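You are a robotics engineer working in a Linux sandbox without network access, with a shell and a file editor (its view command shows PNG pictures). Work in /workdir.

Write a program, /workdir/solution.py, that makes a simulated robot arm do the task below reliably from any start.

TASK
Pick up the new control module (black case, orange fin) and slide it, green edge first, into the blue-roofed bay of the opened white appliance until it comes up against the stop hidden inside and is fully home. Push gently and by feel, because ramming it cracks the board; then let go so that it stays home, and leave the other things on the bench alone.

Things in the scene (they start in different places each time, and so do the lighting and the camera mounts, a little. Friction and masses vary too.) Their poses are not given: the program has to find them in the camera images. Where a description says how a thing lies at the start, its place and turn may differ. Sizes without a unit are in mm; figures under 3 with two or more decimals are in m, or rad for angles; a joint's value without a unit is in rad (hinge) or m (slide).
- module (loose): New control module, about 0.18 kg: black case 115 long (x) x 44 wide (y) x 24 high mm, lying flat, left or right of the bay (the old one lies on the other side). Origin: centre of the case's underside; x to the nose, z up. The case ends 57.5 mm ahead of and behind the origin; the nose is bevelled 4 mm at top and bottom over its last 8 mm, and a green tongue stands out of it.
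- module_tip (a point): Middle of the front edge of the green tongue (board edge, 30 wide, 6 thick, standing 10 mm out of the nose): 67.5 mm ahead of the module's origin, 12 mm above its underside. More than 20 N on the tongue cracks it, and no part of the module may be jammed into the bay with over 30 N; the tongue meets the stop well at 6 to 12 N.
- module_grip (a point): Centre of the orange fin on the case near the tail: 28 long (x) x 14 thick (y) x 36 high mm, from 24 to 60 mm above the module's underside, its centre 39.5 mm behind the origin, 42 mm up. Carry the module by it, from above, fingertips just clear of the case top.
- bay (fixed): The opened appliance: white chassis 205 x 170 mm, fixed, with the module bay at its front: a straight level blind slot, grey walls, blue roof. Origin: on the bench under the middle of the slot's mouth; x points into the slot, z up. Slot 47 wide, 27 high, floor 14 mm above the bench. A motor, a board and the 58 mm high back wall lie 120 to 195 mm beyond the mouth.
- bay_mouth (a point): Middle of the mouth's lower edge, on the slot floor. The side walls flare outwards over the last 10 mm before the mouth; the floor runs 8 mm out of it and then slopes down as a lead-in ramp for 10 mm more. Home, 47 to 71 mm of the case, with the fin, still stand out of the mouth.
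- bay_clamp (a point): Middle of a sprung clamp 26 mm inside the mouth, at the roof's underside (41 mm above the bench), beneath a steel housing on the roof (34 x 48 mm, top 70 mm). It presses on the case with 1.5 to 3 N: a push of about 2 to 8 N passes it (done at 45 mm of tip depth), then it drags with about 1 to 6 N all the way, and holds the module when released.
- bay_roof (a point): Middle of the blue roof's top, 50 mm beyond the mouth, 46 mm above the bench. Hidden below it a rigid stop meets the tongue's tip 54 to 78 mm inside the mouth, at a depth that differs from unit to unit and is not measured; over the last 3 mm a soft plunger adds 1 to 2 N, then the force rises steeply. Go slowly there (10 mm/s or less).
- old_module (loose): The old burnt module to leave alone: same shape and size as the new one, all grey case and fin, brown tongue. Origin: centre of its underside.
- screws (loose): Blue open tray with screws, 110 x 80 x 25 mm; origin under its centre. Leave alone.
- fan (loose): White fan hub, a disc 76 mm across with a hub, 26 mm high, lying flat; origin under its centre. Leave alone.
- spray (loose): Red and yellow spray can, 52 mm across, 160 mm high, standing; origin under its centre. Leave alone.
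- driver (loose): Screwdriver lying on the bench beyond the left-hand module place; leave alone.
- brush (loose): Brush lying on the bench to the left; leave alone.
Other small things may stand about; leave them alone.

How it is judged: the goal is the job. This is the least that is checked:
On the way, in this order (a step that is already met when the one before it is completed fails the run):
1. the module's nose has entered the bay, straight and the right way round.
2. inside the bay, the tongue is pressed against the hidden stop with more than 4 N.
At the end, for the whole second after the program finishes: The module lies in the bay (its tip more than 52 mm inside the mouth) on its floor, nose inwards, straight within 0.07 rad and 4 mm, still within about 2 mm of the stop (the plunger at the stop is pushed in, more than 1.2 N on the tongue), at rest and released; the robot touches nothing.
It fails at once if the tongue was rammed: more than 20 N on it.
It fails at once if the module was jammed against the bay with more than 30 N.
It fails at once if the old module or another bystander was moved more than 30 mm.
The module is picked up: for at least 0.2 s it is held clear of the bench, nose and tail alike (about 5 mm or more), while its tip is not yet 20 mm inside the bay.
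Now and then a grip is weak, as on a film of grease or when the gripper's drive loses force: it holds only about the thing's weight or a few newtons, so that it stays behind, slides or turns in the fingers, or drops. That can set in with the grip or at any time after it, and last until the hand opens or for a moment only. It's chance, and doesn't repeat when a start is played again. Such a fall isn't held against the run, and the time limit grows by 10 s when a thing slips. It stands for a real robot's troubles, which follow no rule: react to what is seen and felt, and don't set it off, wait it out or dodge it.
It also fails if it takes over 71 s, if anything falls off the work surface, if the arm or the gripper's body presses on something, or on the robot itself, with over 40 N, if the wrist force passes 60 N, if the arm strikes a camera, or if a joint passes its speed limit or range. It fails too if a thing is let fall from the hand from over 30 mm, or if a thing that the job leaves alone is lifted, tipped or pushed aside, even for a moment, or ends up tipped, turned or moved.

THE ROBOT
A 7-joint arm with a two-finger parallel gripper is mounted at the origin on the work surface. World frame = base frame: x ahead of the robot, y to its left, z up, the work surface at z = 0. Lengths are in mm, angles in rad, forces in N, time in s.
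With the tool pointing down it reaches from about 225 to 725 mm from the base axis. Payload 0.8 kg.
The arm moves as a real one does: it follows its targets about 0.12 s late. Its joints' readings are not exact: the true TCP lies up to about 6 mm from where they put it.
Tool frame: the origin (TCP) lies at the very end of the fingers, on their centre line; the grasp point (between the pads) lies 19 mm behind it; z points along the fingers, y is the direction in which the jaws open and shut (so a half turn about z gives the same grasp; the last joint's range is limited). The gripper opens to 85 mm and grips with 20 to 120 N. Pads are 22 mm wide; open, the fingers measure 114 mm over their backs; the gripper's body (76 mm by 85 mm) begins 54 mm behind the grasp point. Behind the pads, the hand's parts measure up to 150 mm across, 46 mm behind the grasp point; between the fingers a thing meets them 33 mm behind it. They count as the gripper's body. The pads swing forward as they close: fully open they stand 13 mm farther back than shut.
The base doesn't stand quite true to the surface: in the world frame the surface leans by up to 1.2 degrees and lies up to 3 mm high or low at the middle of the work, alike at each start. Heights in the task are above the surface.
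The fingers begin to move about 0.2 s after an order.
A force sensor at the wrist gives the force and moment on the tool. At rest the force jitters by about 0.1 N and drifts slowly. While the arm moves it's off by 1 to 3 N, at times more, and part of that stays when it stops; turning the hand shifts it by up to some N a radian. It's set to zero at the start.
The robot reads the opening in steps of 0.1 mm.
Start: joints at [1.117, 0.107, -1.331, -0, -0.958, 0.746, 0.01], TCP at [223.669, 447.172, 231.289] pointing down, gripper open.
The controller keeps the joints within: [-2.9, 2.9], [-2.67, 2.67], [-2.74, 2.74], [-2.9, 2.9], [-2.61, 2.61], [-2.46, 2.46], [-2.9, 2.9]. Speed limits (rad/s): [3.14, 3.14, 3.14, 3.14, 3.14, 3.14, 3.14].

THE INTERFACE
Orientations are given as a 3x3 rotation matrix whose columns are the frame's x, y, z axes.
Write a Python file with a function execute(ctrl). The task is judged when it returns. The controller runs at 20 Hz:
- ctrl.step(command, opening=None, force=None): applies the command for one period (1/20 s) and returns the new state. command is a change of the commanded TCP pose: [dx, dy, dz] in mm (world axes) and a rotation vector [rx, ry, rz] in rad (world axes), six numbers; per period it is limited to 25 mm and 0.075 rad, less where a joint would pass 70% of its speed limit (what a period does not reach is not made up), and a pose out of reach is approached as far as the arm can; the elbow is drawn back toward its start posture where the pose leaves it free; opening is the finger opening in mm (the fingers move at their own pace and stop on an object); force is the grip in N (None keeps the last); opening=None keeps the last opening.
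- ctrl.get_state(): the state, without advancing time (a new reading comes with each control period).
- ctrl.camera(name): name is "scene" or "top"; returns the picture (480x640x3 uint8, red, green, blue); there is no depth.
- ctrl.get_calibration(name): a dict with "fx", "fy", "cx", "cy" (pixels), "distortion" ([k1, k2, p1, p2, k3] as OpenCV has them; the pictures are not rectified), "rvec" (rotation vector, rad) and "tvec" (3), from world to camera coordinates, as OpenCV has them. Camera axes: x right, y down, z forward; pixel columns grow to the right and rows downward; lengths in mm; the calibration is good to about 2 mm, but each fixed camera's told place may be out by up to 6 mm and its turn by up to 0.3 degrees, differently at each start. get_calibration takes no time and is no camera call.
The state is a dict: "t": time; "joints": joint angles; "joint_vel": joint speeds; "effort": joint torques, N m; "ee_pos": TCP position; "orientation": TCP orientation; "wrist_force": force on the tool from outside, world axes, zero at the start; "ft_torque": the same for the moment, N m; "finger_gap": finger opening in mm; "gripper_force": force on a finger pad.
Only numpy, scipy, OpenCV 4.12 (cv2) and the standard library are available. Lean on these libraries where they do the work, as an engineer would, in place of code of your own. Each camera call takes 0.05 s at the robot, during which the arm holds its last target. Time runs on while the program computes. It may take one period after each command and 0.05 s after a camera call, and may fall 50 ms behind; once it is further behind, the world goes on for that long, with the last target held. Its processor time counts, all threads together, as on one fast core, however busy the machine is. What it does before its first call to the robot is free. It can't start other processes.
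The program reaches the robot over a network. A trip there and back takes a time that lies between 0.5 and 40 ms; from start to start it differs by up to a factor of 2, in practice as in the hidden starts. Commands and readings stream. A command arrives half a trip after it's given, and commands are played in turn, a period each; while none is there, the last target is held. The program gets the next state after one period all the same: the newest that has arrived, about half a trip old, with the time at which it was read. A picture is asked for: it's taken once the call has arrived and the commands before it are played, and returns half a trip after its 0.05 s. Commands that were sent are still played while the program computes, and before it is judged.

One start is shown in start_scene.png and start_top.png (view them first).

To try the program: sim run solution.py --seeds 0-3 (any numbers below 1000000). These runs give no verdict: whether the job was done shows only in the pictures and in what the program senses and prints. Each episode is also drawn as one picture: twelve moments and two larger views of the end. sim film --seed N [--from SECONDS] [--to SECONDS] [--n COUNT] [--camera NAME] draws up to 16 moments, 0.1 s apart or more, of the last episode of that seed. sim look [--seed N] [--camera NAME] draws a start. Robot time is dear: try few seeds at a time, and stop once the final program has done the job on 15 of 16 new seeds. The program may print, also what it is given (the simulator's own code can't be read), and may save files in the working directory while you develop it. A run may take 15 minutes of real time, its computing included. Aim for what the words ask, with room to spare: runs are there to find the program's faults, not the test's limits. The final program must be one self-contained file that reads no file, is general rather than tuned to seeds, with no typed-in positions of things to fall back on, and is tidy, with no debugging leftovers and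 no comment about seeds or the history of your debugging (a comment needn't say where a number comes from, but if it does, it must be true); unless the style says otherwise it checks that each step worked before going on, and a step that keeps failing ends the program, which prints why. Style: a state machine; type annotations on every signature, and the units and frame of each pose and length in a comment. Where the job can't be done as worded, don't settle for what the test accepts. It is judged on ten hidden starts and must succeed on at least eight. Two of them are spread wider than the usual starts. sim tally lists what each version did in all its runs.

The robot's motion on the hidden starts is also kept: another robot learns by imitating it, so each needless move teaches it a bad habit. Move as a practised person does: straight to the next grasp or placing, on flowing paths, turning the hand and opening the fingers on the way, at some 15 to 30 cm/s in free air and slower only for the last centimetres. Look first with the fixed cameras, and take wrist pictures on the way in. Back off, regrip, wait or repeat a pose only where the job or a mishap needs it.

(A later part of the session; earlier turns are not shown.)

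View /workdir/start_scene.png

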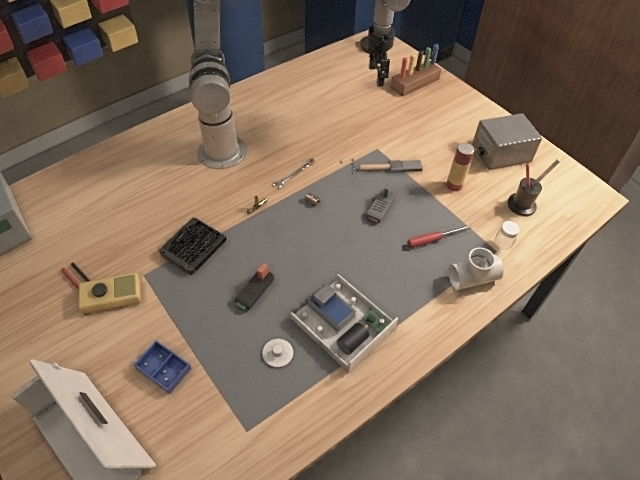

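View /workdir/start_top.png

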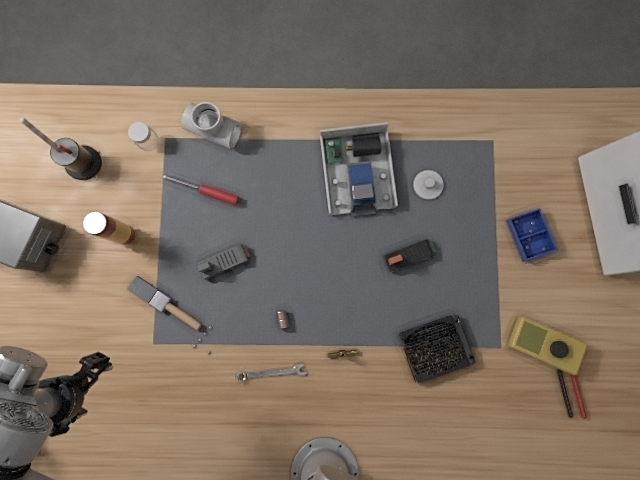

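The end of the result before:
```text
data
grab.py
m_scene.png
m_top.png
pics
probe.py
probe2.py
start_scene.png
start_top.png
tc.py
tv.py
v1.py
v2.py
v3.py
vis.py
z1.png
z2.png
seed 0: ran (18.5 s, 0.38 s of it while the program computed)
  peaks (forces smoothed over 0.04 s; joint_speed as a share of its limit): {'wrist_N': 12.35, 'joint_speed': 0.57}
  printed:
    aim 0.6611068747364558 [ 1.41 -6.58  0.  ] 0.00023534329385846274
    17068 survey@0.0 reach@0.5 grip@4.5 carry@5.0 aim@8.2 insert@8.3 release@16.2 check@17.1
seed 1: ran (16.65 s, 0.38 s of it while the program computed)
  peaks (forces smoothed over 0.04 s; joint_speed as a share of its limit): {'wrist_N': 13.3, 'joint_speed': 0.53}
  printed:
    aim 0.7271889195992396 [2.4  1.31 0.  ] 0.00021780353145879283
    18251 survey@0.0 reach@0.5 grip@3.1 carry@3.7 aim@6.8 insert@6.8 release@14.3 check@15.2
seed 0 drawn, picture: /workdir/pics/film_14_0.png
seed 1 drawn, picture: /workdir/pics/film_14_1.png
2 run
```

```bash
cd /workdir; python3 show.py 17068 grip,carry 2;python3 show.py 17068 insert 3 0 15; python3 show.py 17068 insert,release 1 15 17;python3 show.py 18251 grip,carry,insert,release 3
```

View /workdir/pics/film_14_0.png

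```text
grip 4.51 tip 21.4 -298.2 0.1 cmd 22.7 -299.2 0.0 yp 131.3 -0.2 F 0.4 1.6 -0.6 M 0.07 -0.018 -0.01 g 46.1 0
grip 4.61 tip 22.6 -298.7 0.3 cmd 22.7 -299.2 0.0 yp 131.3 -0.0 F 0.7 1.6 -0.0 M 0.07 -0.020 0.00 g 46.1 0
grip 4.71 tip 22.8 -299.0 0.2 cmd 22.7 -299.2 0.0 yp 131.3 0.0 F 0.3 1.7 0.0 M 0.06 -0.011 0.00 g 41.3 0
grip 4.81 tip 22.5 -299.0 -0.1 cmd 22.7 -299.2 0.0 yp 131.3 -0.0 F 0.4 1.8 -0.7 M 0.07 -0.018 -0.01 g 26.4 0
grip 4.91 tip 23.1 -299.6 0.6 cmd 22.7 -299.2 0.0 yp 131.5 0.1 F 0.6 0.4 -1.1 M 0.28 0.043 0.24 g 13.1 60
grip 5.01 tip 23.3 -299.4 0.6 cmd 22.7 -299.2 0.0 yp 131.3 0.1 F 0.6 1.3 0.6 M 0.03 -0.001 -0.01 g 13.1 60
carr 5.11 tip 23.3 -299.4 0.6 cmd 22.6 -299.2 0.5 yp 131.3 0.1 F 0.9 1.4 2.3 M 0.08 -0.074 -0.00 g 13.1 60
carr 5.21 tip 22.9 -299.2 0.6 cmd 21.9 -298.1 7.7 yp 131.3 0.1 F -1.4 0.8 -2.1 M -0.04 0.211 -0.01 g 13.1 60
carr 5.31 tip 14.9 -296.0 7.6 cmd 17.2 -291.1 24.1 yp 131.1 -0.7 F -0.4 2.4 -5.7 M 0.16 0.076 0.01 g 13.1 60
carr 5.41 tip 13.0 -288.1 27.1 cmd 6.0 -274.5 38.3 yp 131.0 -0.0 F -0.3 2.0 -2.3 M 0.08 0.225 0.00 g 13.1 60
carr 5.51 tip 4.6 -270.0 42.3 cmd -8.8 -252.4 44.6 yp 131.0 0.5 F -1.4 1.9 -0.3 M 0.02 0.173 -0.00 g 13.1 60
carr 5.61 tip -12.4 -246.3 47.0 cmd -24.3 -229.3 47.2 yp 131.1 0.2 F 0.7 1.4 -1.9 M 0.08 0.044 0.00 g 13.1 60
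carr 5.71 tip -28.4 -222.8 49.1 cmd -39.7 -206.0 48.4 yp 131.1 0.1 F -0.8 1.5 -1.5 M 0.06 0.060 -0.00 g 13.1 60
carr 5.81 tip -42.3 -198.8 50.8 cmd -52.6 -181.3 49.0 yp 130.5 0.2 F 0.0 1.1 -1.7 M 0.06 0.048 -0.00 g 13.1 60
carr 5.91 tip -53.1 -172.9 51.5 cmd -59.6 -154.5 49.2 yp 127.5 0.1 F -0.2 1.2 -1.8 M 0.07 0.039 0.01 g 13.1 60
carr 6.01 tip -58.4 -145.9 51.7 cmd -62.0 -127.0 49.1 yp 121.9 0.1 F 0.8 1.0 -1.6 M 0.06 0.061 0.00 g 13.1 60
carr 6.11 tip -60.5 -119.1 51.8 cmd -63.1 -100.7 48.9 yp 114.9 0.2 F 0.2 0.9 -1.9 M 0.06 0.077 0.01 g 13.1 60
carr 6.21 tip -61.5 -93.1 51.8 cmd -63.7 -75.8 48.5 yp 107.6 0.1 F -0.7 1.8 -1.8 M 0.05 0.085 -0.00 g 13.1 60
carr 6.31 tip -61.7 -68.9 51.7 cmd -63.7 -52.9 48.0 yp 100.2 0.1 F -1.0 1.7 -2.3 M 0.05 0.070 0.00 g 13.1 60
carr 6.41 tip -61.5 -46.6 51.4 cmd -63.3 -32.2 47.4 yp 92.7 0.0 F -0.2 0.9 -2.4 M 0.04 0.079 -0.00 g 13.1 60
carr 6.51 tip -60.8 -26.6 51.0 cmd -62.4 -14.0 46.7 yp 85.3 -0.0 F -1.0 1.8 -2.6 M 0.03 0.069 0.00 g 13.1 60
carr 6.61 tip -59.7 -9.2 50.5 cmd -61.0 1.5 45.9 yp 77.8 -0.1 F -0.3 0.7 -2.4 M 0.04 0.078 0.00 g 13.1 60
carr 6.71 tip -58.2 5.4 49.8 cmd -59.3 14.0 45.0 yp 70.4 -0.2 F 0.8 -0.8 -1.3 M 0.02 0.076 0.00 g 13.1 60
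carr 6.81 tip -56.3 17.0 49.1 cmd -57.2 23.5 44.0 yp 63.0 -0.2 F -0.2 -0.8 -2.3 M 0.03 0.080 -0.00 g 13.1 60
carr 6.91 tip -54.2 25.5 48.1 cmd -54.9 29.8 42.8 yp 55.5 -0.3 F 0.0 0.6 -1.6 M 0.02 0.080 -0.00 g 13.1 60
carr 7.01 tip -51.8 30.9 47.0 cmd -52.4 33.0 41.5 yp 48.1 -0.3 F 0.1 -0.5 -1.8 M 0.00 0.076 -0.00 g 13.1 60
carr 7.11 tip -49.2 33.2 45.8 cmd -49.8 33.2 40.1 yp 40.6 -0.4 F 0.5 0.0 -1.7 M 0.01 0.077 -0.00 g 13.1 60
carr 7.21 tip -46.5 32.4 44.3 cmd -47.1 30.4 38.5 yp 33.2 -0.4 F 0.4 -0.4 -2.1 M -0.01 0.070 -0.01 g 13.1 60
carr 7.31 tip -44.2 28.5 42.5 cmd -44.4 24.8 36.6 yp 25.8 -0.4 F 1.0 -0.5 -2.1 M -0.01 0.066 -0.01 g 13.1 60
carr 7.41 tip -42.3 21.9 40.9 cmd -42.0 16.9 34.4 yp 18.3 -0.3 F 0.2 -0.3 -2.1 M -0.03 0.121 -0.01 g 13.1 60
carr 7.51 tip -38.9 14.0 39.6 cmd -39.7 7.7 31.7 yp 11.0 -0.5 F 1.0 -0.5 -2.2 M -0.02 0.045 -0.02 g 13.1 60
carr 7.61 tip -37.3 5.8 35.6 cmd -36.6 1.4 27.5 yp 4.9 -0.4 F 1.0 -0.9 -2.1 M -0.03 0.066 -0.02 g 13.1 60
carr 7.71 tip -35.6 0.7 29.4 cmd -32.6 -0.1 22.8 yp 1.5 -0.2 F 0.8 -0.6 -2.6 M -0.05 0.079 -0.02 g 13.1 60
carr 7.81 tip -31.9 0.1 25.3 cmd -30.4 -0.0 20.4 yp 0.4 -0.2 F 1.8 -0.6 -2.4 M -0.02 0.023 -0.02 g 13.1 60
carr 7.91 tip -30.2 -0.2 22.5 cmd -30.0 0.0 20.0 yp 0.1 -0.2 F 1.6 -0.8 -2.1 M -0.05 0.017 -0.02 g 13.1 60
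carr 8.01 tip -30.2 -0.2 21.3 cmd -30.0 0.0 20.0 yp 0.1 -0.1 F 1.3 -1.2 -2.1 M -0.04 0.046 -0.02 g 13.1 60
carr 8.11 tip -29.9 -0.2 20.9 cmd -30.0 0.0 20.0 yp 0.0 -0.1 F 1.6 -0.9 -2.0 M -0.04 0.032 -0.02 g 13.1 60
carr 8.21 tip -30.0 -0.1 20.5 cmd -30.0 0.0 20.0 yp 0.0 -0.0 F 1.3 -1.1 -1.9 M -0.04 0.040 -0.02 g 13.1 60
inse 8.32 tip -28.5 -6.6 20.2 cmd -28.6 -6.6 20.0 yp 0.0 -0.0 F 1.4 -1.5 -1.8 M -0.05 0.036 -0.02 g 13.1 60
inse 8.47 tip -24.6 -5.8 19.8 cmd -22.7 -5.1 18.9 yp -0.0 -0.1 F 1.5 -1.5 -2.0 M -0.06 0.015 -0.03 g 13.1 60
inse 8.62 tip -19.1 -3.6 17.7 cmd -16.8 -2.3 16.8 yp -0.0 -0.0 F 1.4 -1.8 -2.6 M -0.06 0.051 -0.02 g 13.1 60
inse 8.78 tip -13.6 -1.2 15.3 cmd -11.0 -0.2 15.1 yp -0.0 0.0 F 2.1 -1.0 -2.3 M -0.04 0.038 -0.02 g 13.1 60
inse 8.93 tip -8.2 -0.1 14.7 cmd -6.5 0.0 15.0 yp -0.0 0.0 F 1.4 -1.3 -2.0 M -0.05 0.019 -0.02 g 13.1 60
inse 9.07 tip -4.5 0.0 14.9 cmd -2.8 0.0 15.0 yp 0.0 0.0 F 1.3 -1.6 -2.1 M -0.06 0.046 -0.02 g 13.1 60
inse 9.22 tip -0.7 -0.1 14.9 cmd 1.0 0.0 15.0 yp -0.0 0.0 F 1.1 -1.4 -2.2 M -0.09 0.080 -0.04 g 13.1 60
inse 9.38 tip 1.6 -1.1 14.2 cmd 4.8 0.0 15.0 yp -0.1 0.2 F 0.5 -2.0 -2.2 M -0.27 0.233 -0.10 g 13.1 60
inse 9.53 tip 4.3 -2.1 13.5 cmd 8.5 -0.0 15.0 yp -0.2 0.4 F -0.6 -3.4 -2.2 M -0.55 0.467 -0.21 g 13.1 60
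inse 9.68 tip 7.0 -3.1 12.9 cmd 12.2 -0.2 15.0 yp -0.3 0.5 F -1.7 -5.5 -1.5 M -0.89 0.804 -0.34 g 13.1 60
inse 9.82 tip 7.1 -3.4 12.2 cmd 16.0 -0.6 15.1 yp -0.1 1.0 F -7.0 -4.9 2.9 M -0.78 1.438 -0.23 g 13.1 61
inse 9.97 tip 17.1 -3.7 14.7 cmd 18.6 -1.0 15.6 yp -0.3 0.1 F 0.4 -6.2 -2.8 M -1.04 0.261 -0.39 g 13.1 61
inse 10.12 tip 20.2 -3.6 14.8 cmd 22.4 -1.5 15.6 yp -0.3 0.1 F 0.4 -5.3 -2.6 M -1.08 0.334 -0.41 g 13.1 61
inse 10.28 tip 24.0 -3.7 14.9 cmd 26.1 -2.0 15.6 yp -0.2 0.1 F -0.1 -6.3 -2.3 M -1.06 0.347 -0.38 g 13.1 61
inse 10.43 tip 28.0 -3.7 15.1 cmd 29.9 -2.6 15.6 yp -0.1 0.1 F -0.0 -5.6 -2.2 M -1.05 0.369 -0.36 g 13.1 60
inse 10.57 tip 31.9 -3.8 15.3 cmd 33.6 -3.1 15.6 yp -0.0 0.0 F -0.1 -5.6 -2.3 M -1.01 0.483 -0.33 g 13.1 60
inse 10.72 tip 34.0 -3.9 14.3 cmd 37.4 -3.6 15.6 yp 0.0 0.2 F -1.0 -5.2 -3.1 M -0.91 0.696 -0.28 g 13.1 60
inse 10.88 tip 37.2 -3.9 13.7 cmd 41.1 -4.0 15.6 yp 0.1 0.3 F -1.8 -4.8 -4.7 M -0.82 0.875 -0.25 g 13.1 60
inse 11.03 tip 42.4 -4.0 14.4 cmd 44.7 -4.4 15.4 yp 0.1 0.1 F -0.4 -4.9 -5.5 M -0.82 0.767 -0.23 g 13.1 60
inse 11.18 tip 46.0 -4.1 14.7 cmd 47.3 -4.8 15.0 yp 0.1 0.0 F -1.0 -4.4 -6.0 M -0.73 0.755 -0.19 g 13.1 60
inse 11.32 tip 48.6 -4.2 14.8 cmd 49.1 -5.1 14.6 yp 0.1 -0.0 F -0.8 -4.2 -5.9 M -0.65 0.718 -0.17 g 13.1 60
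inse 11.47 tip 50.4 -4.2 14.7 cmd 50.5 -5.4 14.3 yp 0.1 -0.1 F -0.2 -3.4 -6.2 M -0.55 0.666 -0.14 g 13.1 59
inse 11.62 tip 51.7 -4.3 14.4 cmd 51.7 -5.6 13.9 yp 0.1 -0.1 F -0.2 -3.0 -5.1 M -0.46 0.607 -0.11 g 13.1 59
inse 11.78 tip 53.0 -4.3 14.2 cmd 52.9 -5.7 13.6 yp 0.1 -0.1 F 0.3 -2.7 -5.2 M -0.39 0.553 -0.09 g 13.1 59
inse 11.93 tip 54.4 -4.4 14.0 cmd 54.1 -5.7 13.3 yp 0.1 -0.1 F 0.8 -1.9 -5.2 M -0.23 0.487 -0.07 g 13.1 59
inse 12.07 tip 55.6 -4.5 13.7 cmd 55.3 -5.7 13.0 yp 0.1 -0.1 F 0.6 -1.3 -4.8 M -0.14 0.439 -0.04 g 13.1 60
inse 12.22 tip 56.8 -4.6 13.7 cmd 56.5 -5.7 12.7 yp 0.1 -0.1 F 0.2 -0.9 -3.8 M -0.06 0.443 -0.02 g 13.1 60
inse 12.38 tip 57.9 -4.7 13.6 cmd 57.7 -5.7 12.7 yp 0.1 -0.1 F -0.4 -0.6 -2.4 M -0.02 0.465 -0.01 g 13.1 60
inse 12.53 tip 58.9 -5.0 13.6 cmd 58.9 -5.7 12.7 yp 0.0 -0.1 F -0.3 -0.4 -1.3 M 0.00 0.473 -0.00 g 13.1 60
inse 12.68 tip 59.9 -5.2 13.6 cmd 60.1 -5.7 12.7 yp 0.0 -0.1 F -0.8 -0.6 -0.0 M 0.01 0.533 -0.00 g 13.1 60
inse 12.82 tip 61.0 -5.4 13.5 cmd 61.3 -5.7 12.9 yp 0.0 -0.0 F -0.9 -0.4 1.0 M 0.01 0.561 -0.01 g 13.1 60
inse 12.97 tip 62.0 -5.6 13.5 cmd 62.5 -5.7 13.2 yp 0.0 -0.0 F -0.9 -0.9 1.4 M -0.01 0.587 -0.01 g 13.1 60
inse 13.12 tip 63.1 -5.7 13.5 cmd 63.7 -5.7 13.6 yp -0.0 0.0 F -1.1 -0.8 1.1 M 0.01 0.580 -0.01 g 13.1 60
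inse 13.28 tip 64.2 -5.8 13.5 cmd 64.9 -5.7 14.0 yp -0.0 0.0 F -1.0 -1.1 -0.3 M -0.01 0.563 -0.01 g 13.1 60
inse 13.43 tip 65.3 -6.0 13.5 cmd 66.1 -5.7 14.2 yp -0.0 0.0 F -1.0 -0.8 -0.8 M -0.01 0.547 -0.01 g 13.1 60
inse 13.57 tip 66.5 -6.0 13.6 cmd 67.3 -5.7 14.2 yp -0.0 0.0 F -0.4 -1.1 -2.0 M -0.02 0.503 -0.02 g 13.1 60
inse 13.72 tip 67.8 -6.1 13.6 cmd 68.5 -5.7 14.2 yp -0.0 0.0 F -0.1 -1.2 -2.9 M -0.04 0.458 -0.02 g 13.1 60
inse 13.88 tip 68.1 -6.0 13.4 cmd 69.7 -5.7 14.2 yp 0.0 0.1 F -1.1 -0.8 -2.3 M 0.01 0.626 -0.01 g 13.1 60
inse 14.03 tip 69.2 -6.0 13.5 cmd 70.9 -5.7 14.2 yp 0.0 0.2 F -1.5 -1.0 -2.7 M -0.01 0.704 -0.00 g 13.1 60
inse 14.18 tip 70.5 -6.0 13.5 cmd 72.1 -5.7 14.2 yp 0.0 0.1 F -1.7 -0.9 -2.7 M -0.03 0.768 -0.02 g 13.1 60
inse 14.32 tip 71.0 -6.0 13.3 cmd 73.3 -5.7 14.2 yp 0.0 0.2 F -2.9 -1.0 -2.2 M -0.00 0.970 -0.01 g 13.1 60
inse 14.47 tip 71.0 -6.0 13.1 cmd 74.5 -5.7 14.2 yp 0.0 0.4 F -4.7 -1.1 -0.8 M 0.05 1.306 0.01 g 13.1 60
inse 14.62 tip 71.0 -6.0 12.9 cmd 75.6 -5.7 14.3 yp 0.1 0.6 F -6.0 -1.1 0.1 M 0.11 1.521 0.01 g 13.1 60
inse 14.78 tip 70.9 -6.0 12.7 cmd 76.5 -5.7 14.5 yp 0.1 0.7 F -7.0 -0.6 0.4 M 0.15 1.668 0.03 g 13.1 60
inse 14.93 tip 70.9 -6.0 12.5 cmd 77.3 -5.7 14.8 yp 0.2 0.8 F -7.9 -0.8 0.5 M 0.13 1.735 0.06 g 13.1 60
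inse 15.03 tip 70.9 -6.1 12.5 cmd 77.8 -5.7 15.0 yp 0.2 0.9 F -8.6 -0.8 0.7 M 0.14 1.806 0.08 g 13.1 60
inse 15.07 tip 70.9 -6.1 12.5 cmd 78.0 -5.7 15.1 yp 0.2 0.9 F -8.8 -0.8 0.9 M 0.14 1.831 0.08 g 13.1 60
inse 15.12 tip 70.9 -6.1 12.5 cmd 78.2 -5.7 15.2 yp 0.2 0.9 F -9.2 -0.7 0.9 M 0.13 1.870 0.08 g 13.1 60
inse 15.18 tip 70.9 -6.1 12.5 cmd 78.3 -5.7 15.3 yp 0.2 1.0 F -9.2 -0.8 1.0 M 0.14 1.899 0.09 g 13.1 60
inse 15.22 tip 70.9 -6.1 12.5 cmd 78.5 -5.7 15.5 yp 0.2 1.0 F -9.3 -0.8 1.0 M 0.14 1.918 0.10 g 13.1 60
inse 15.28 tip 70.9 -6.1 12.5 cmd 78.6 -5.7 15.6 yp 0.2 1.0 F -9.3 -0.8 0.7 M 0.14 1.948 0.10 g 13.1 60
inse 15.32 tip 70.9 -6.1 12.5 cmd 78.8 -5.7 15.7 yp 0.2 1.0 F -9.4 -0.8 0.7 M 0.14 1.971 0.10 g 13.1 60
inse 15.38 tip 70.9 -6.1 12.5 cmd 78.9 -5.7 15.8 yp 0.2 1.1 F -9.4 -0.8 0.5 M 0.15 1.994 0.10 g 13.1 60
inse 15.43 tip 70.9 -6.1 12.5 cmd 79.1 -5.7 15.9 yp 0.2 1.1 F -9.5 -0.8 0.5 M 0.14 2.024 0.11 g 13.1 60
inse 15.47 tip 70.9 -6.1 12.5 cmd 79.2 -5.7 16.0 yp 0.3 1.1 F -9.7 -0.8 0.3 M 0.15 2.055 0.11 g 13.1 60
inse 15.53 tip 70.9 -6.1 12.5 cmd 79.4 -5.7 16.1 yp 0.3 1.1 F -9.9 -0.9 0.3 M 0.15 2.068 0.11 g 13.1 60
inse 15.57 tip 70.9 -6.1 12.5 cmd 79.5 -5.7 16.2 yp 0.3 1.1 F -9.8 -0.9 0.3 M 0.15 2.093 0.11 g 13.1 60
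inse 15.62 tip 70.9 -6.1 12.5 cmd 79.6 -5.7 16.3 yp 0.3 1.2 F -9.7 -0.6 0.2 M 0.15 2.108 0.11 g 13.1 60
inse 15.68 tip 70.9 -6.1 12.5 cmd 79.8 -5.7 16.4 yp 0.3 1.2 F -9.7 -0.6 0.2 M 0.17 2.125 0.12 g 13.1 60
inse 15.72 tip 70.9 -6.1 12.5 cmd 79.9 -5.7 16.5 yp 0.3 1.2 F -9.8 -0.5 0.1 M 0.18 2.149 0.12 g 13.1 60
inse 15.78 tip 70.9 -6.1 12.5 cmd 80.0 -5.7 16.6 yp 0.3 1.2 F -10.0 -0.4 -0.1 M 0.17 2.167 0.12 g 13.1 60
inse 15.82 tip 71.0 -6.1 12.5 cmd 80.1 -5.7 16.7 yp 0.3 1.2 F -10.2 -0.5 -0.1 M 0.17 2.202 0.13 g 13.1 60
inse 15.88 tip 70.9 -6.2 12.5 cmd 80.3 -5.7 16.7 yp 0.3 1.2 F -10.3 -0.4 0.1 M 0.18 2.229 0.13 g 13.1 60
inse 15.93 tip 70.9 -6.2 12.5 cmd 80.4 -5.7 16.8 yp 0.3 1.3 F -10.5 -0.2 -0.1 M 0.18 2.241 0.14 g 13.1 60
inse 15.97 tip 70.9 -6.2 12.5 cmd 80.4 -5.7 16.8 yp 0.3 1.3 F -10.6 -0.2 -0.0 M 0.19 2.254 0.13 g 13.1 60
inse 16.02 tip 70.9 -6.2 12.5 cmd 80.4 -5.7 16.8 yp 0.3 1.3 F -10.5 -0.3 0.1 M 0.19 2.267 0.13 g 13.1 60
inse 16.07 tip 70.9 -6.1 12.5 cmd 80.4 -5.7 16.8 yp 0.3 1.3 F -10.7 -0.3 0.1 M 0.19 2.273 0.14 g 13.1 60
inse 16.12 tip 70.9 -6.1 12.5 cmd 80.4 -5.7 16.8 yp 0.3 1.3 F -10.6 -0.2 -0.1 M 0.18 2.274 0.13 g 13.1 60
inse 16.18 tip 70.9 -6.2 12.5 cmd 80.4 -5.7 16.8 yp 0.3 1.3 F -10.7 -0.3 0.0 M 0.18 2.270 0.14 g 13.1 60
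rele 16.23 tip 70.9 -6.1 12.5 cmd 80.4 -5.7 16.8 yp 0.3 1.3 F -10.6 -0.3 -0.0 M 0.18 2.273 0.13 g 13.1 60
rele 16.27 tip 70.9 -6.2 12.5 cmd 80.4 -5.7 16.8 yp 0.3 1.3 F -10.7 -0.3 0.1 M 0.18 2.270 0.14 g 13.1 60
rele 16.32 tip 70.9 -6.2 12.5 cmd 80.4 -5.7 16.8 yp 0.3 1.3 F -10.8 -0.3 0.1 M 0.18 2.278 0.13 g 13.1 60
rele 16.38 tip 70.9 -6.2 12.5 cmd 80.4 -5.7 16.8 yp 0.3 1.3 F -10.8 -0.4 -0.0 M 0.19 2.285 0.14 g 13.1 60
rele 16.43 tip 79.2 -5.4 15.2 cmd 80.4 -5.7 16.8 yp 0.2 0.1 F 2.3 -3.8 -2.7 M -0.14 -0.180 -0.02 g 17.9 0
rele 16.48 tip 89.1 -4.1 21.2 cmd 80.4 -5.7 16.8 yp 0.0 -1.2 F 5.8 -1.0 0.0 M -0.05 -0.396 -0.02 g 25.2 0
rele 16.52 tip 88.6 -4.4 23.2 cmd 80.4 -5.7 16.8 yp 0.0 -1.1 F 1.0 -1.8 1.8 M -0.11 0.005 -0.02 g 32.6 0
rele 16.57 tip 87.4 -3.9 21.2 cmd 80.4 -5.7 17.3 yp 0.0 -0.9 F 2.4 -0.4 -0.2 M 0.01 -0.119 -0.02 g 40.1 0
rele 16.62 tip 83.3 -5.7 18.6 cmd 80.4 -5.7 19.5 yp 0.0 -0.3 F 0.2 -1.1 -1.7 M -0.06 0.065 -0.02 g 45.6 0
rele 16.68 tip 81.9 -6.8 19.2 cmd 80.4 -5.7 24.6 yp -0.0 -0.1 F 1.5 -1.3 -0.9 M -0.08 -0.049 -0.02 g 45.9 0
rele 16.73 tip 80.9 -6.7 22.5 cmd 80.4 -5.7 32.8 yp -0.0 -0.0 F 1.5 -0.4 -1.6 M -0.04 -0.053 -0.01 g 45.9 0
rele 16.77 tip 79.5 -6.9 28.7 cmd 80.4 -5.7 43.4 yp -0.0 0.2 F 0.7 -1.0 -1.5 M -0.04 -0.016 -0.02 g 45.9 0
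rele 16.82 tip 79.7 -7.4 38.6 cmd 80.4 -5.7 55.0 yp -0.1 0.2 F 1.5 -0.5 -0.5 M -0.06 -0.026 -0.02 g 45.9 0
rele 16.88 tip 81.3 -7.1 51.2 cmd 80.4 -5.7 65.9 yp -0.1 -0.1 F 2.0 -1.5 -0.1 M -0.07 -0.058 -0.02 g 45.9 0
rele 16.93 tip 83.1 -6.2 64.3 cmd 80.4 -5.7 74.9 yp -0.1 -0.4 F 2.3 -1.2 0.1 M -0.06 -0.057 -0.02 g 45.9 0
rele 16.98 tip 84.2 -5.6 75.4 cmd 80.4 -5.7 81.2 yp -0.1 -0.6 F 1.4 -1.1 1.1 M -0.05 -0.062 -0.02 g 45.9 0
grip 3.16 tip -30.7 282.1 0.0 cmd -29.4 281.7 0.0 yp 154.8 -0.2 F 0.1 -1.9 -0.6 M 0.01 -0.021 -0.03 g 46.1 0
grip 3.31 tip -29.1 281.9 0.4 cmd -29.4 281.7 0.0 yp 154.7 0.0 F 0.3 -2.0 0.1 M -0.00 0.004 -0.03 g 46.1 0
grip 3.46 tip -29.6 281.8 -0.1 cmd -29.4 281.7 0.0 yp 154.7 -0.0 F 0.5 -1.8 0.0 M 0.00 -0.019 -0.02 g 26.4 0
grip 3.61 tip -28.4 281.5 0.3 cmd -29.4 281.7 0.0 yp 154.7 0.1 F -0.6 -1.7 6.4 M 0.01 0.083 -0.03 g 13.1 62
carr 3.76 tip -28.7 281.5 0.4 cmd -29.5 281.7 0.5 yp 154.7 0.1 F -0.1 -2.0 1.2 M 0.06 -0.016 -0.04 g 13.1 61
carr 3.91 tip -33.6 280.9 2.5 cmd -32.2 280.1 15.3 yp 154.7 -0.4 F 1.1 -2.1 -3.9 M -0.01 0.038 -0.03 g 13.1 60
carr 4.06 tip -36.3 279.7 27.6 cmd -40.4 279.2 37.0 yp 152.4 0.0 F -0.6 -3.0 -0.9 M -0.06 0.105 -0.04 g 13.1 60
carr 4.21 tip -39.0 283.1 44.0 cmd -42.9 285.0 43.3 yp 144.2 0.3 F -0.3 -2.0 -1.2 M -0.02 0.067 -0.03 g 13.1 60
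carr 4.36 tip -43.5 286.6 46.1 cmd -44.3 286.6 46.3 yp 133.4 0.0 F -0.4 -2.1 -0.9 M -0.00 0.037 -0.03 g 13.1 60
carr 4.51 tip -44.1 284.8 49.6 cmd -46.2 281.8 48.2 yp 122.3 0.1 F 1.2 -2.0 -1.4 M -0.01 0.055 -0.02 g 13.1 60
carr 4.66 tip -46.2 276.5 51.1 cmd -48.2 270.6 49.0 yp 111.1 0.0 F 0.0 -1.7 -1.9 M 0.01 0.040 -0.01 g 13.1 60
carr 4.81 tip -47.7 262.0 52.2 cmd -50.0 253.5 49.2 yp 99.9 0.0 F 1.0 -0.9 -1.2 M 0.01 0.042 -0.02 g 13.1 60
carr 4.96 tip -49.1 241.8 52.5 cmd -51.4 231.0 48.8 yp 88.8 -0.0 F 0.2 0.5 -1.8 M 0.02 0.040 -0.01 g 13.1 60
carr 5.11 tip -49.9 216.6 52.3 cmd -52.1 204.1 47.9 yp 77.6 -0.1 F 0.9 -0.3 -1.6 M 0.03 0.058 0.00 g 13.1 60
carr 5.26 tip -50.0 187.7 51.6 cmd -51.9 174.0 46.8 yp 66.4 -0.1 F 1.3 0.1 -3.3 M 0.04 0.073 -0.00 g 13.1 60
carr 5.41 tip -49.2 156.1 50.5 cmd -50.8 141.7 45.3 yp 55.2 -0.2 F -0.4 0.6 -2.7 M 0.03 0.092 0.00 g 13.1 60
carr 5.56 tip -47.6 123.2 49.1 cmd -49.0 108.7 43.6 yp 44.0 -0.2 F 0.4 -0.9 -1.1 M 0.02 0.095 -0.00 g 13.1 60
carr 5.71 tip -45.5 90.2 47.2 cmd -46.7 76.2 41.4 yp 32.9 -0.3 F -0.7 0.4 -3.0 M 0.01 0.107 0.00 g 13.1 60
carr 5.86 tip -43.1 58.4 44.9 cmd -44.2 45.3 38.7 yp 21.7 -0.3 F -0.5 -0.0 -1.5 M -0.01 0.102 0.00 g 13.1 60
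carr 6.01 tip -41.8 29.3 42.2 cmd -41.8 17.6 35.0 yp 10.7 -0.3 F -1.3 0.5 -1.4 M 0.02 0.152 0.00 g 13.1 60
carr 6.16 tip -39.0 8.0 36.4 cmd -36.9 2.1 27.6 yp 2.7 -0.3 F -0.9 0.3 -1.8 M -0.02 0.127 0.00 g 13.1 60
carr 6.31 tip -33.3 0.8 27.1 cmd -31.0 0.0 21.0 yp 0.3 -0.2 F -0.6 -0.0 -2.0 M -0.02 0.049 0.01 g 13.1 60
carr 6.46 tip -31.0 -0.6 21.5 cmd -30.0 0.0 20.0 yp -0.1 -0.0 F -0.9 0.1 -2.1 M -0.02 0.094 0.00 g 13.1 60
carr 6.61 tip -30.0 -0.3 21.0 cmd -30.0 0.0 20.0 yp -0.0 -0.1 F -0.6 0.3 -1.7 M 0.00 0.081 -0.00 g 13.1 60
carr 6.76 tip -30.0 -0.2 20.4 cmd -30.0 0.0 20.0 yp -0.0 -0.0 F -0.8 0.2 -1.5 M -0.00 0.078 0.00 g 13.1 60
inse 6.97 tip -25.9 1.1 20.0 cmd -23.9 1.2 19.5 yp -0.0 -0.0 F -1.2 0.6 -1.4 M -0.01 0.110 -0.01 g 13.1 60
inse 7.12 tip -20.2 0.7 18.6 cmd -18.3 0.7 17.5 yp 0.0 -0.1 F -1.2 0.5 -1.1 M -0.00 0.079 -0.01 g 13.1 60
inse 7.28 tip -15.3 0.4 15.9 cmd -12.7 0.1 15.5 yp 0.0 0.0 F -1.0 -0.2 -1.9 M -0.00 0.090 -0.00 g 13.1 60
inse 7.42 tip -9.8 0.0 14.7 cmd -7.8 0.0 15.0 yp 0.0 0.0 F -1.1 0.2 -1.7 M -0.01 0.074 -0.01 g 13.1 60
inse 7.58 tip -5.7 -0.0 14.9 cmd -4.0 0.0 15.0 yp 0.0 0.0 F -1.1 0.2 -1.5 M -0.00 0.080 -0.00 g 13.1 60
inse 7.72 tip -1.9 -0.0 15.0 cmd -0.2 0.0 15.0 yp 0.0 0.0 F -0.7 0.0 -1.5 M -0.01 0.072 0.01 g 13.1 60
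inse 7.88 tip 1.8 -0.0 14.9 cmd 3.5 0.0 15.0 yp 0.0 0.0 F -0.8 0.2 -1.8 M -0.00 0.080 0.00 g 13.1 60
inse 8.03 tip 5.5 -0.0 14.9 cmd 7.2 0.0 15.0 yp 0.0 0.0 F -0.9 0.5 -1.6 M 0.00 0.077 -0.01 g 13.1 60
inse 8.18 tip 9.3 -0.0 14.9 cmd 11.0 0.0 15.0 yp 0.0 0.0 F -0.8 0.2 -1.4 M 0.00 0.076 -0.01 g 13.1 60
inse 8.32 tip 13.0 -0.0 14.9 cmd 14.8 0.0 15.0 yp 0.0 0.0 F -1.0 0.3 -1.7 M -0.01 0.079 0.00 g 13.1 60
inse 8.47 tip 16.8 -0.0 14.9 cmd 18.5 0.0 15.0 yp 0.0 0.0 F -0.9 0.3 -1.8 M 0.00 0.084 0.00 g 13.1 60
inse 8.62 tip 20.5 -0.1 14.8 cmd 22.2 0.0 15.0 yp 0.0 0.0 F -0.9 0.6 -1.6 M 0.00 0.079 -0.00 g 13.1 60
inse 8.78 tip 24.3 -0.1 14.8 cmd 26.0 0.0 15.0 yp 0.0 0.0 F -0.8 0.4 -1.8 M 0.00 0.074 0.01 g 13.1 60
inse 8.93 tip 28.0 -0.1 14.8 cmd 29.8 0.0 15.0 yp 0.0 0.0 F -1.3 0.4 -1.9 M -0.00 0.080 0.00 g 13.1 60
inse 9.07 tip 31.7 -0.1 14.8 cmd 33.5 0.0 15.0 yp 0.0 0.0 F -1.0 -0.1 -1.8 M 0.00 0.082 -0.00 g 13.1 60
inse 9.22 tip 35.5 -0.1 14.8 cmd 37.2 0.0 15.0 yp 0.0 0.0 F -0.6 0.3 -1.5 M 0.00 0.082 0.00 g 13.1 60
inse 9.38 tip 38.3 0.1 14.2 cmd 41.0 0.0 15.0 yp -0.0 0.2 F -1.8 -0.2 -2.3 M -0.01 0.241 -0.01 g 13.1 60
inse 9.53 tip 40.2 0.3 13.3 cmd 44.6 0.0 15.0 yp -0.0 0.4 F -3.5 0.1 -1.3 M 0.01 0.618 -0.01 g 13.1 60
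inse 9.68 tip 44.5 0.2 13.6 cmd 47.2 0.0 15.0 yp 0.0 0.2 F -1.8 0.1 -3.5 M 0.03 0.550 0.00 g 13.1 60
inse 9.82 tip 47.8 0.1 13.9 cmd 49.1 0.0 14.9 yp 0.0 0.1 F -1.7 0.2 -4.2 M 0.02 0.468 -0.01 g 13.1 60
inse 9.97 tip 49.4 0.0 14.0 cmd 50.4 0.0 14.7 yp 0.0 0.1 F -1.9 0.2 -5.1 M 0.03 0.489 -0.01 g 13.1 60
inse 10.12 tip 50.8 -0.0 14.2 cmd 51.6 0.0 14.4 yp 0.0 0.0 F -1.6 0.1 -4.4 M 0.01 0.494 -0.00 g 13.1 60
inse 10.28 tip 52.2 0.0 14.1 cmd 52.8 0.0 14.2 yp -0.0 0.0 F -1.6 -0.2 -4.7 M 0.01 0.479 -0.01 g 13.1 60
inse 10.43 tip 53.5 -0.0 14.0 cmd 54.0 0.0 13.9 yp -0.0 -0.0 F -1.6 0.2 -4.3 M 0.01 0.457 0.00 g 13.1 60
inse 10.57 tip 54.8 -0.0 14.0 cmd 55.2 0.0 13.7 yp 0.0 -0.0 F -1.8 0.4 -4.0 M 0.03 0.481 0.00 g 13.1 60
inse 10.72 tip 56.1 -0.1 13.9 cmd 56.4 0.0 13.5 yp 0.0 -0.0 F -2.0 0.0 -3.4 M 0.05 0.492 0.00 g 13.1 60
inse 10.88 tip 57.3 -0.1 14.0 cmd 57.6 0.0 13.4 yp 0.0 -0.0 F -2.0 0.3 -2.3 M 0.06 0.512 0.01 g 13.1 60
inse 11.03 tip 58.5 -0.1 14.0 cmd 58.8 0.0 13.4 yp 0.0 -0.0 F -2.3 0.3 -1.8 M 0.06 0.526 0.01 g 13.1 60
inse 11.18 tip 59.7 -0.1 14.0 cmd 60.0 0.0 13.4 yp 0.0 -0.0 F -2.7 0.1 -1.0 M 0.07 0.549 0.01 g 13.1 60
inse 11.32 tip 60.1 -0.1 13.8 cmd 61.2 0.0 13.4 yp -0.0 0.1 F -4.0 -0.1 0.5 M 0.07 0.730 0.01 g 13.1 61
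inse 11.47 tip 61.0 -0.1 13.7 cmd 62.4 0.0 13.6 yp -0.0 0.1 F -4.6 -0.3 1.4 M 0.09 0.875 0.01 g 13.1 61
inse 11.62 tip 62.2 -0.1 13.8 cmd 63.6 0.0 13.9 yp -0.0 0.1 F -5.2 -0.1 1.6 M 0.09 0.960 0.01 g 13.1 61
inse 11.78 tip 63.1 -0.1 13.7 cmd 64.8 0.0 14.3 yp -0.0 0.2 F -5.9 -0.1 1.7 M 0.03 1.087 0.01 g 13.1 61
inse 11.93 tip 63.1 -0.1 13.5 cmd 66.0 0.0 14.7 yp -0.0 0.3 F -7.1 -0.4 2.2 M -0.01 1.276 -0.00 g 13.1 61
inse 12.07 tip 63.0 -0.1 13.2 cmd 67.2 0.0 15.1 yp -0.1 0.5 F -8.1 -0.6 2.2 M -0.04 1.421 -0.01 g 13.1 61
inse 12.22 tip 63.0 -0.1 13.1 cmd 68.3 0.0 15.6 yp -0.1 0.7 F -9.0 -0.5 2.5 M -0.07 1.563 -0.03 g 13.1 61
inse 12.38 tip 63.0 -0.1 12.9 cmd 69.2 0.0 16.1 yp -0.1 0.8 F -9.9 -0.8 2.2 M -0.09 1.666 -0.03 g 13.1 61
inse 12.53 tip 62.9 -0.1 12.8 cmd 70.0 0.0 16.6 yp -0.1 0.9 F -10.7 -0.6 2.4 M -0.11 1.751 -0.03 g 13.1 61
inse 12.68 tip 62.9 -0.1 12.8 cmd 70.7 0.0 17.1 yp -0.2 1.0 F -11.0 -0.4 2.3 M -0.13 1.855 -0.04 g 13.1 61
inse 12.82 tip 62.9 -0.1 12.8 cmd 71.3 0.0 17.6 yp -0.2 1.1 F -11.6 -0.4 1.8 M -0.15 1.946 -0.05 g 13.1 61
inse 12.97 tip 62.9 -0.0 12.8 cmd 71.9 0.0 18.0 yp -0.2 1.2 F -11.6 -0.7 1.4 M -0.17 2.036 -0.05 g 13.1 61
inse 13.12 tip 62.9 -0.0 12.8 cmd 72.4 0.0 18.4 yp -0.2 1.3 F -11.9 -0.7 1.3 M -0.19 2.118 -0.05 g 13.1 61
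inse 13.28 tip 62.9 -0.0 12.8 cmd 72.9 0.0 18.7 yp -0.2 1.4 F -12.3 -0.8 1.0 M -0.22 2.190 -0.05 g 13.1 61
inse 13.43 tip 62.9 0.0 12.8 cmd 73.3 0.0 19.1 yp -0.2 1.4 F -12.4 -1.0 0.9 M -0.23 2.262 -0.05 g 13.1 60
inse 13.57 tip 62.9 -0.0 12.8 cmd 73.7 0.0 19.4 yp -0.2 1.5 F -12.8 -0.9 0.8 M -0.25 2.326 -0.06 g 13.1 60
inse 13.72 tip 62.9 0.0 12.8 cmd 74.1 0.0 19.6 yp -0.2 1.5 F -12.9 -0.9 0.4 M -0.26 2.383 -0.05 g 13.1 60
inse 13.88 tip 62.9 0.0 12.8 cmd 74.5 -0.0 19.9 yp -0.2 1.6 F -13.0 -0.9 0.3 M -0.27 2.450 -0.05 g 13.1 60
inse 14.03 tip 62.9 0.0 12.8 cmd 74.8 -0.0 20.1 yp -0.2 1.6 F -13.3 -1.0 0.0 M -0.28 2.493 -0.05 g 13.1 60
inse 14.18 tip 62.9 0.0 12.8 cmd 74.9 -0.0 20.2 yp -0.2 1.7 F -13.5 -0.9 0.2 M -0.28 2.534 -0.06 g 13.1 60
inse 14.32 tip 62.9 0.0 12.8 cmd 74.9 -0.0 20.2 yp -0.2 1.7 F -13.5 -0.8 0.2 M -0.28 2.536 -0.05 g 13.1 60
rele 14.47 tip 62.8 0.1 12.8 cmd 74.9 -0.0 20.2 yp -0.2 1.7 F -13.4 -0.9 0.0 M -0.29 2.524 -0.05 g 13.1 60
rele 14.62 tip 82.2 -0.9 22.0 cmd 74.9 -0.0 20.2 yp -0.0 -1.0 F 4.1 0.5 0.1 M -0.02 -0.344 0.00 g 25.2 0
rele 14.78 tip 77.8 0.2 20.8 cmd 74.9 -0.0 22.9 yp -0.0 -0.3 F -0.7 -0.1 -1.2 M -0.01 0.062 -0.00 g 45.6 0
rele 14.93 tip 74.0 1.4 31.0 cmd 74.9 -0.0 46.8 yp -0.0 0.2 F -1.3 -0.1 -1.8 M 0.01 0.035 0.00 g 45.9 0
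rele 15.07 tip 77.8 0.3 68.2 cmd 74.9 -0.0 78.2 yp 0.0 -0.4 F -0.2 -0.1 1.0 M 0.01 0.002 0.00 g 45.9 0
rele 15.22 tip 78.1 -0.7 91.0 cmd 74.9 -0.0 89.8 yp -0.0 -0.6 F -0.8 0.2 0.3 M 0.00 0.024 0.01 g 45.9 0
```

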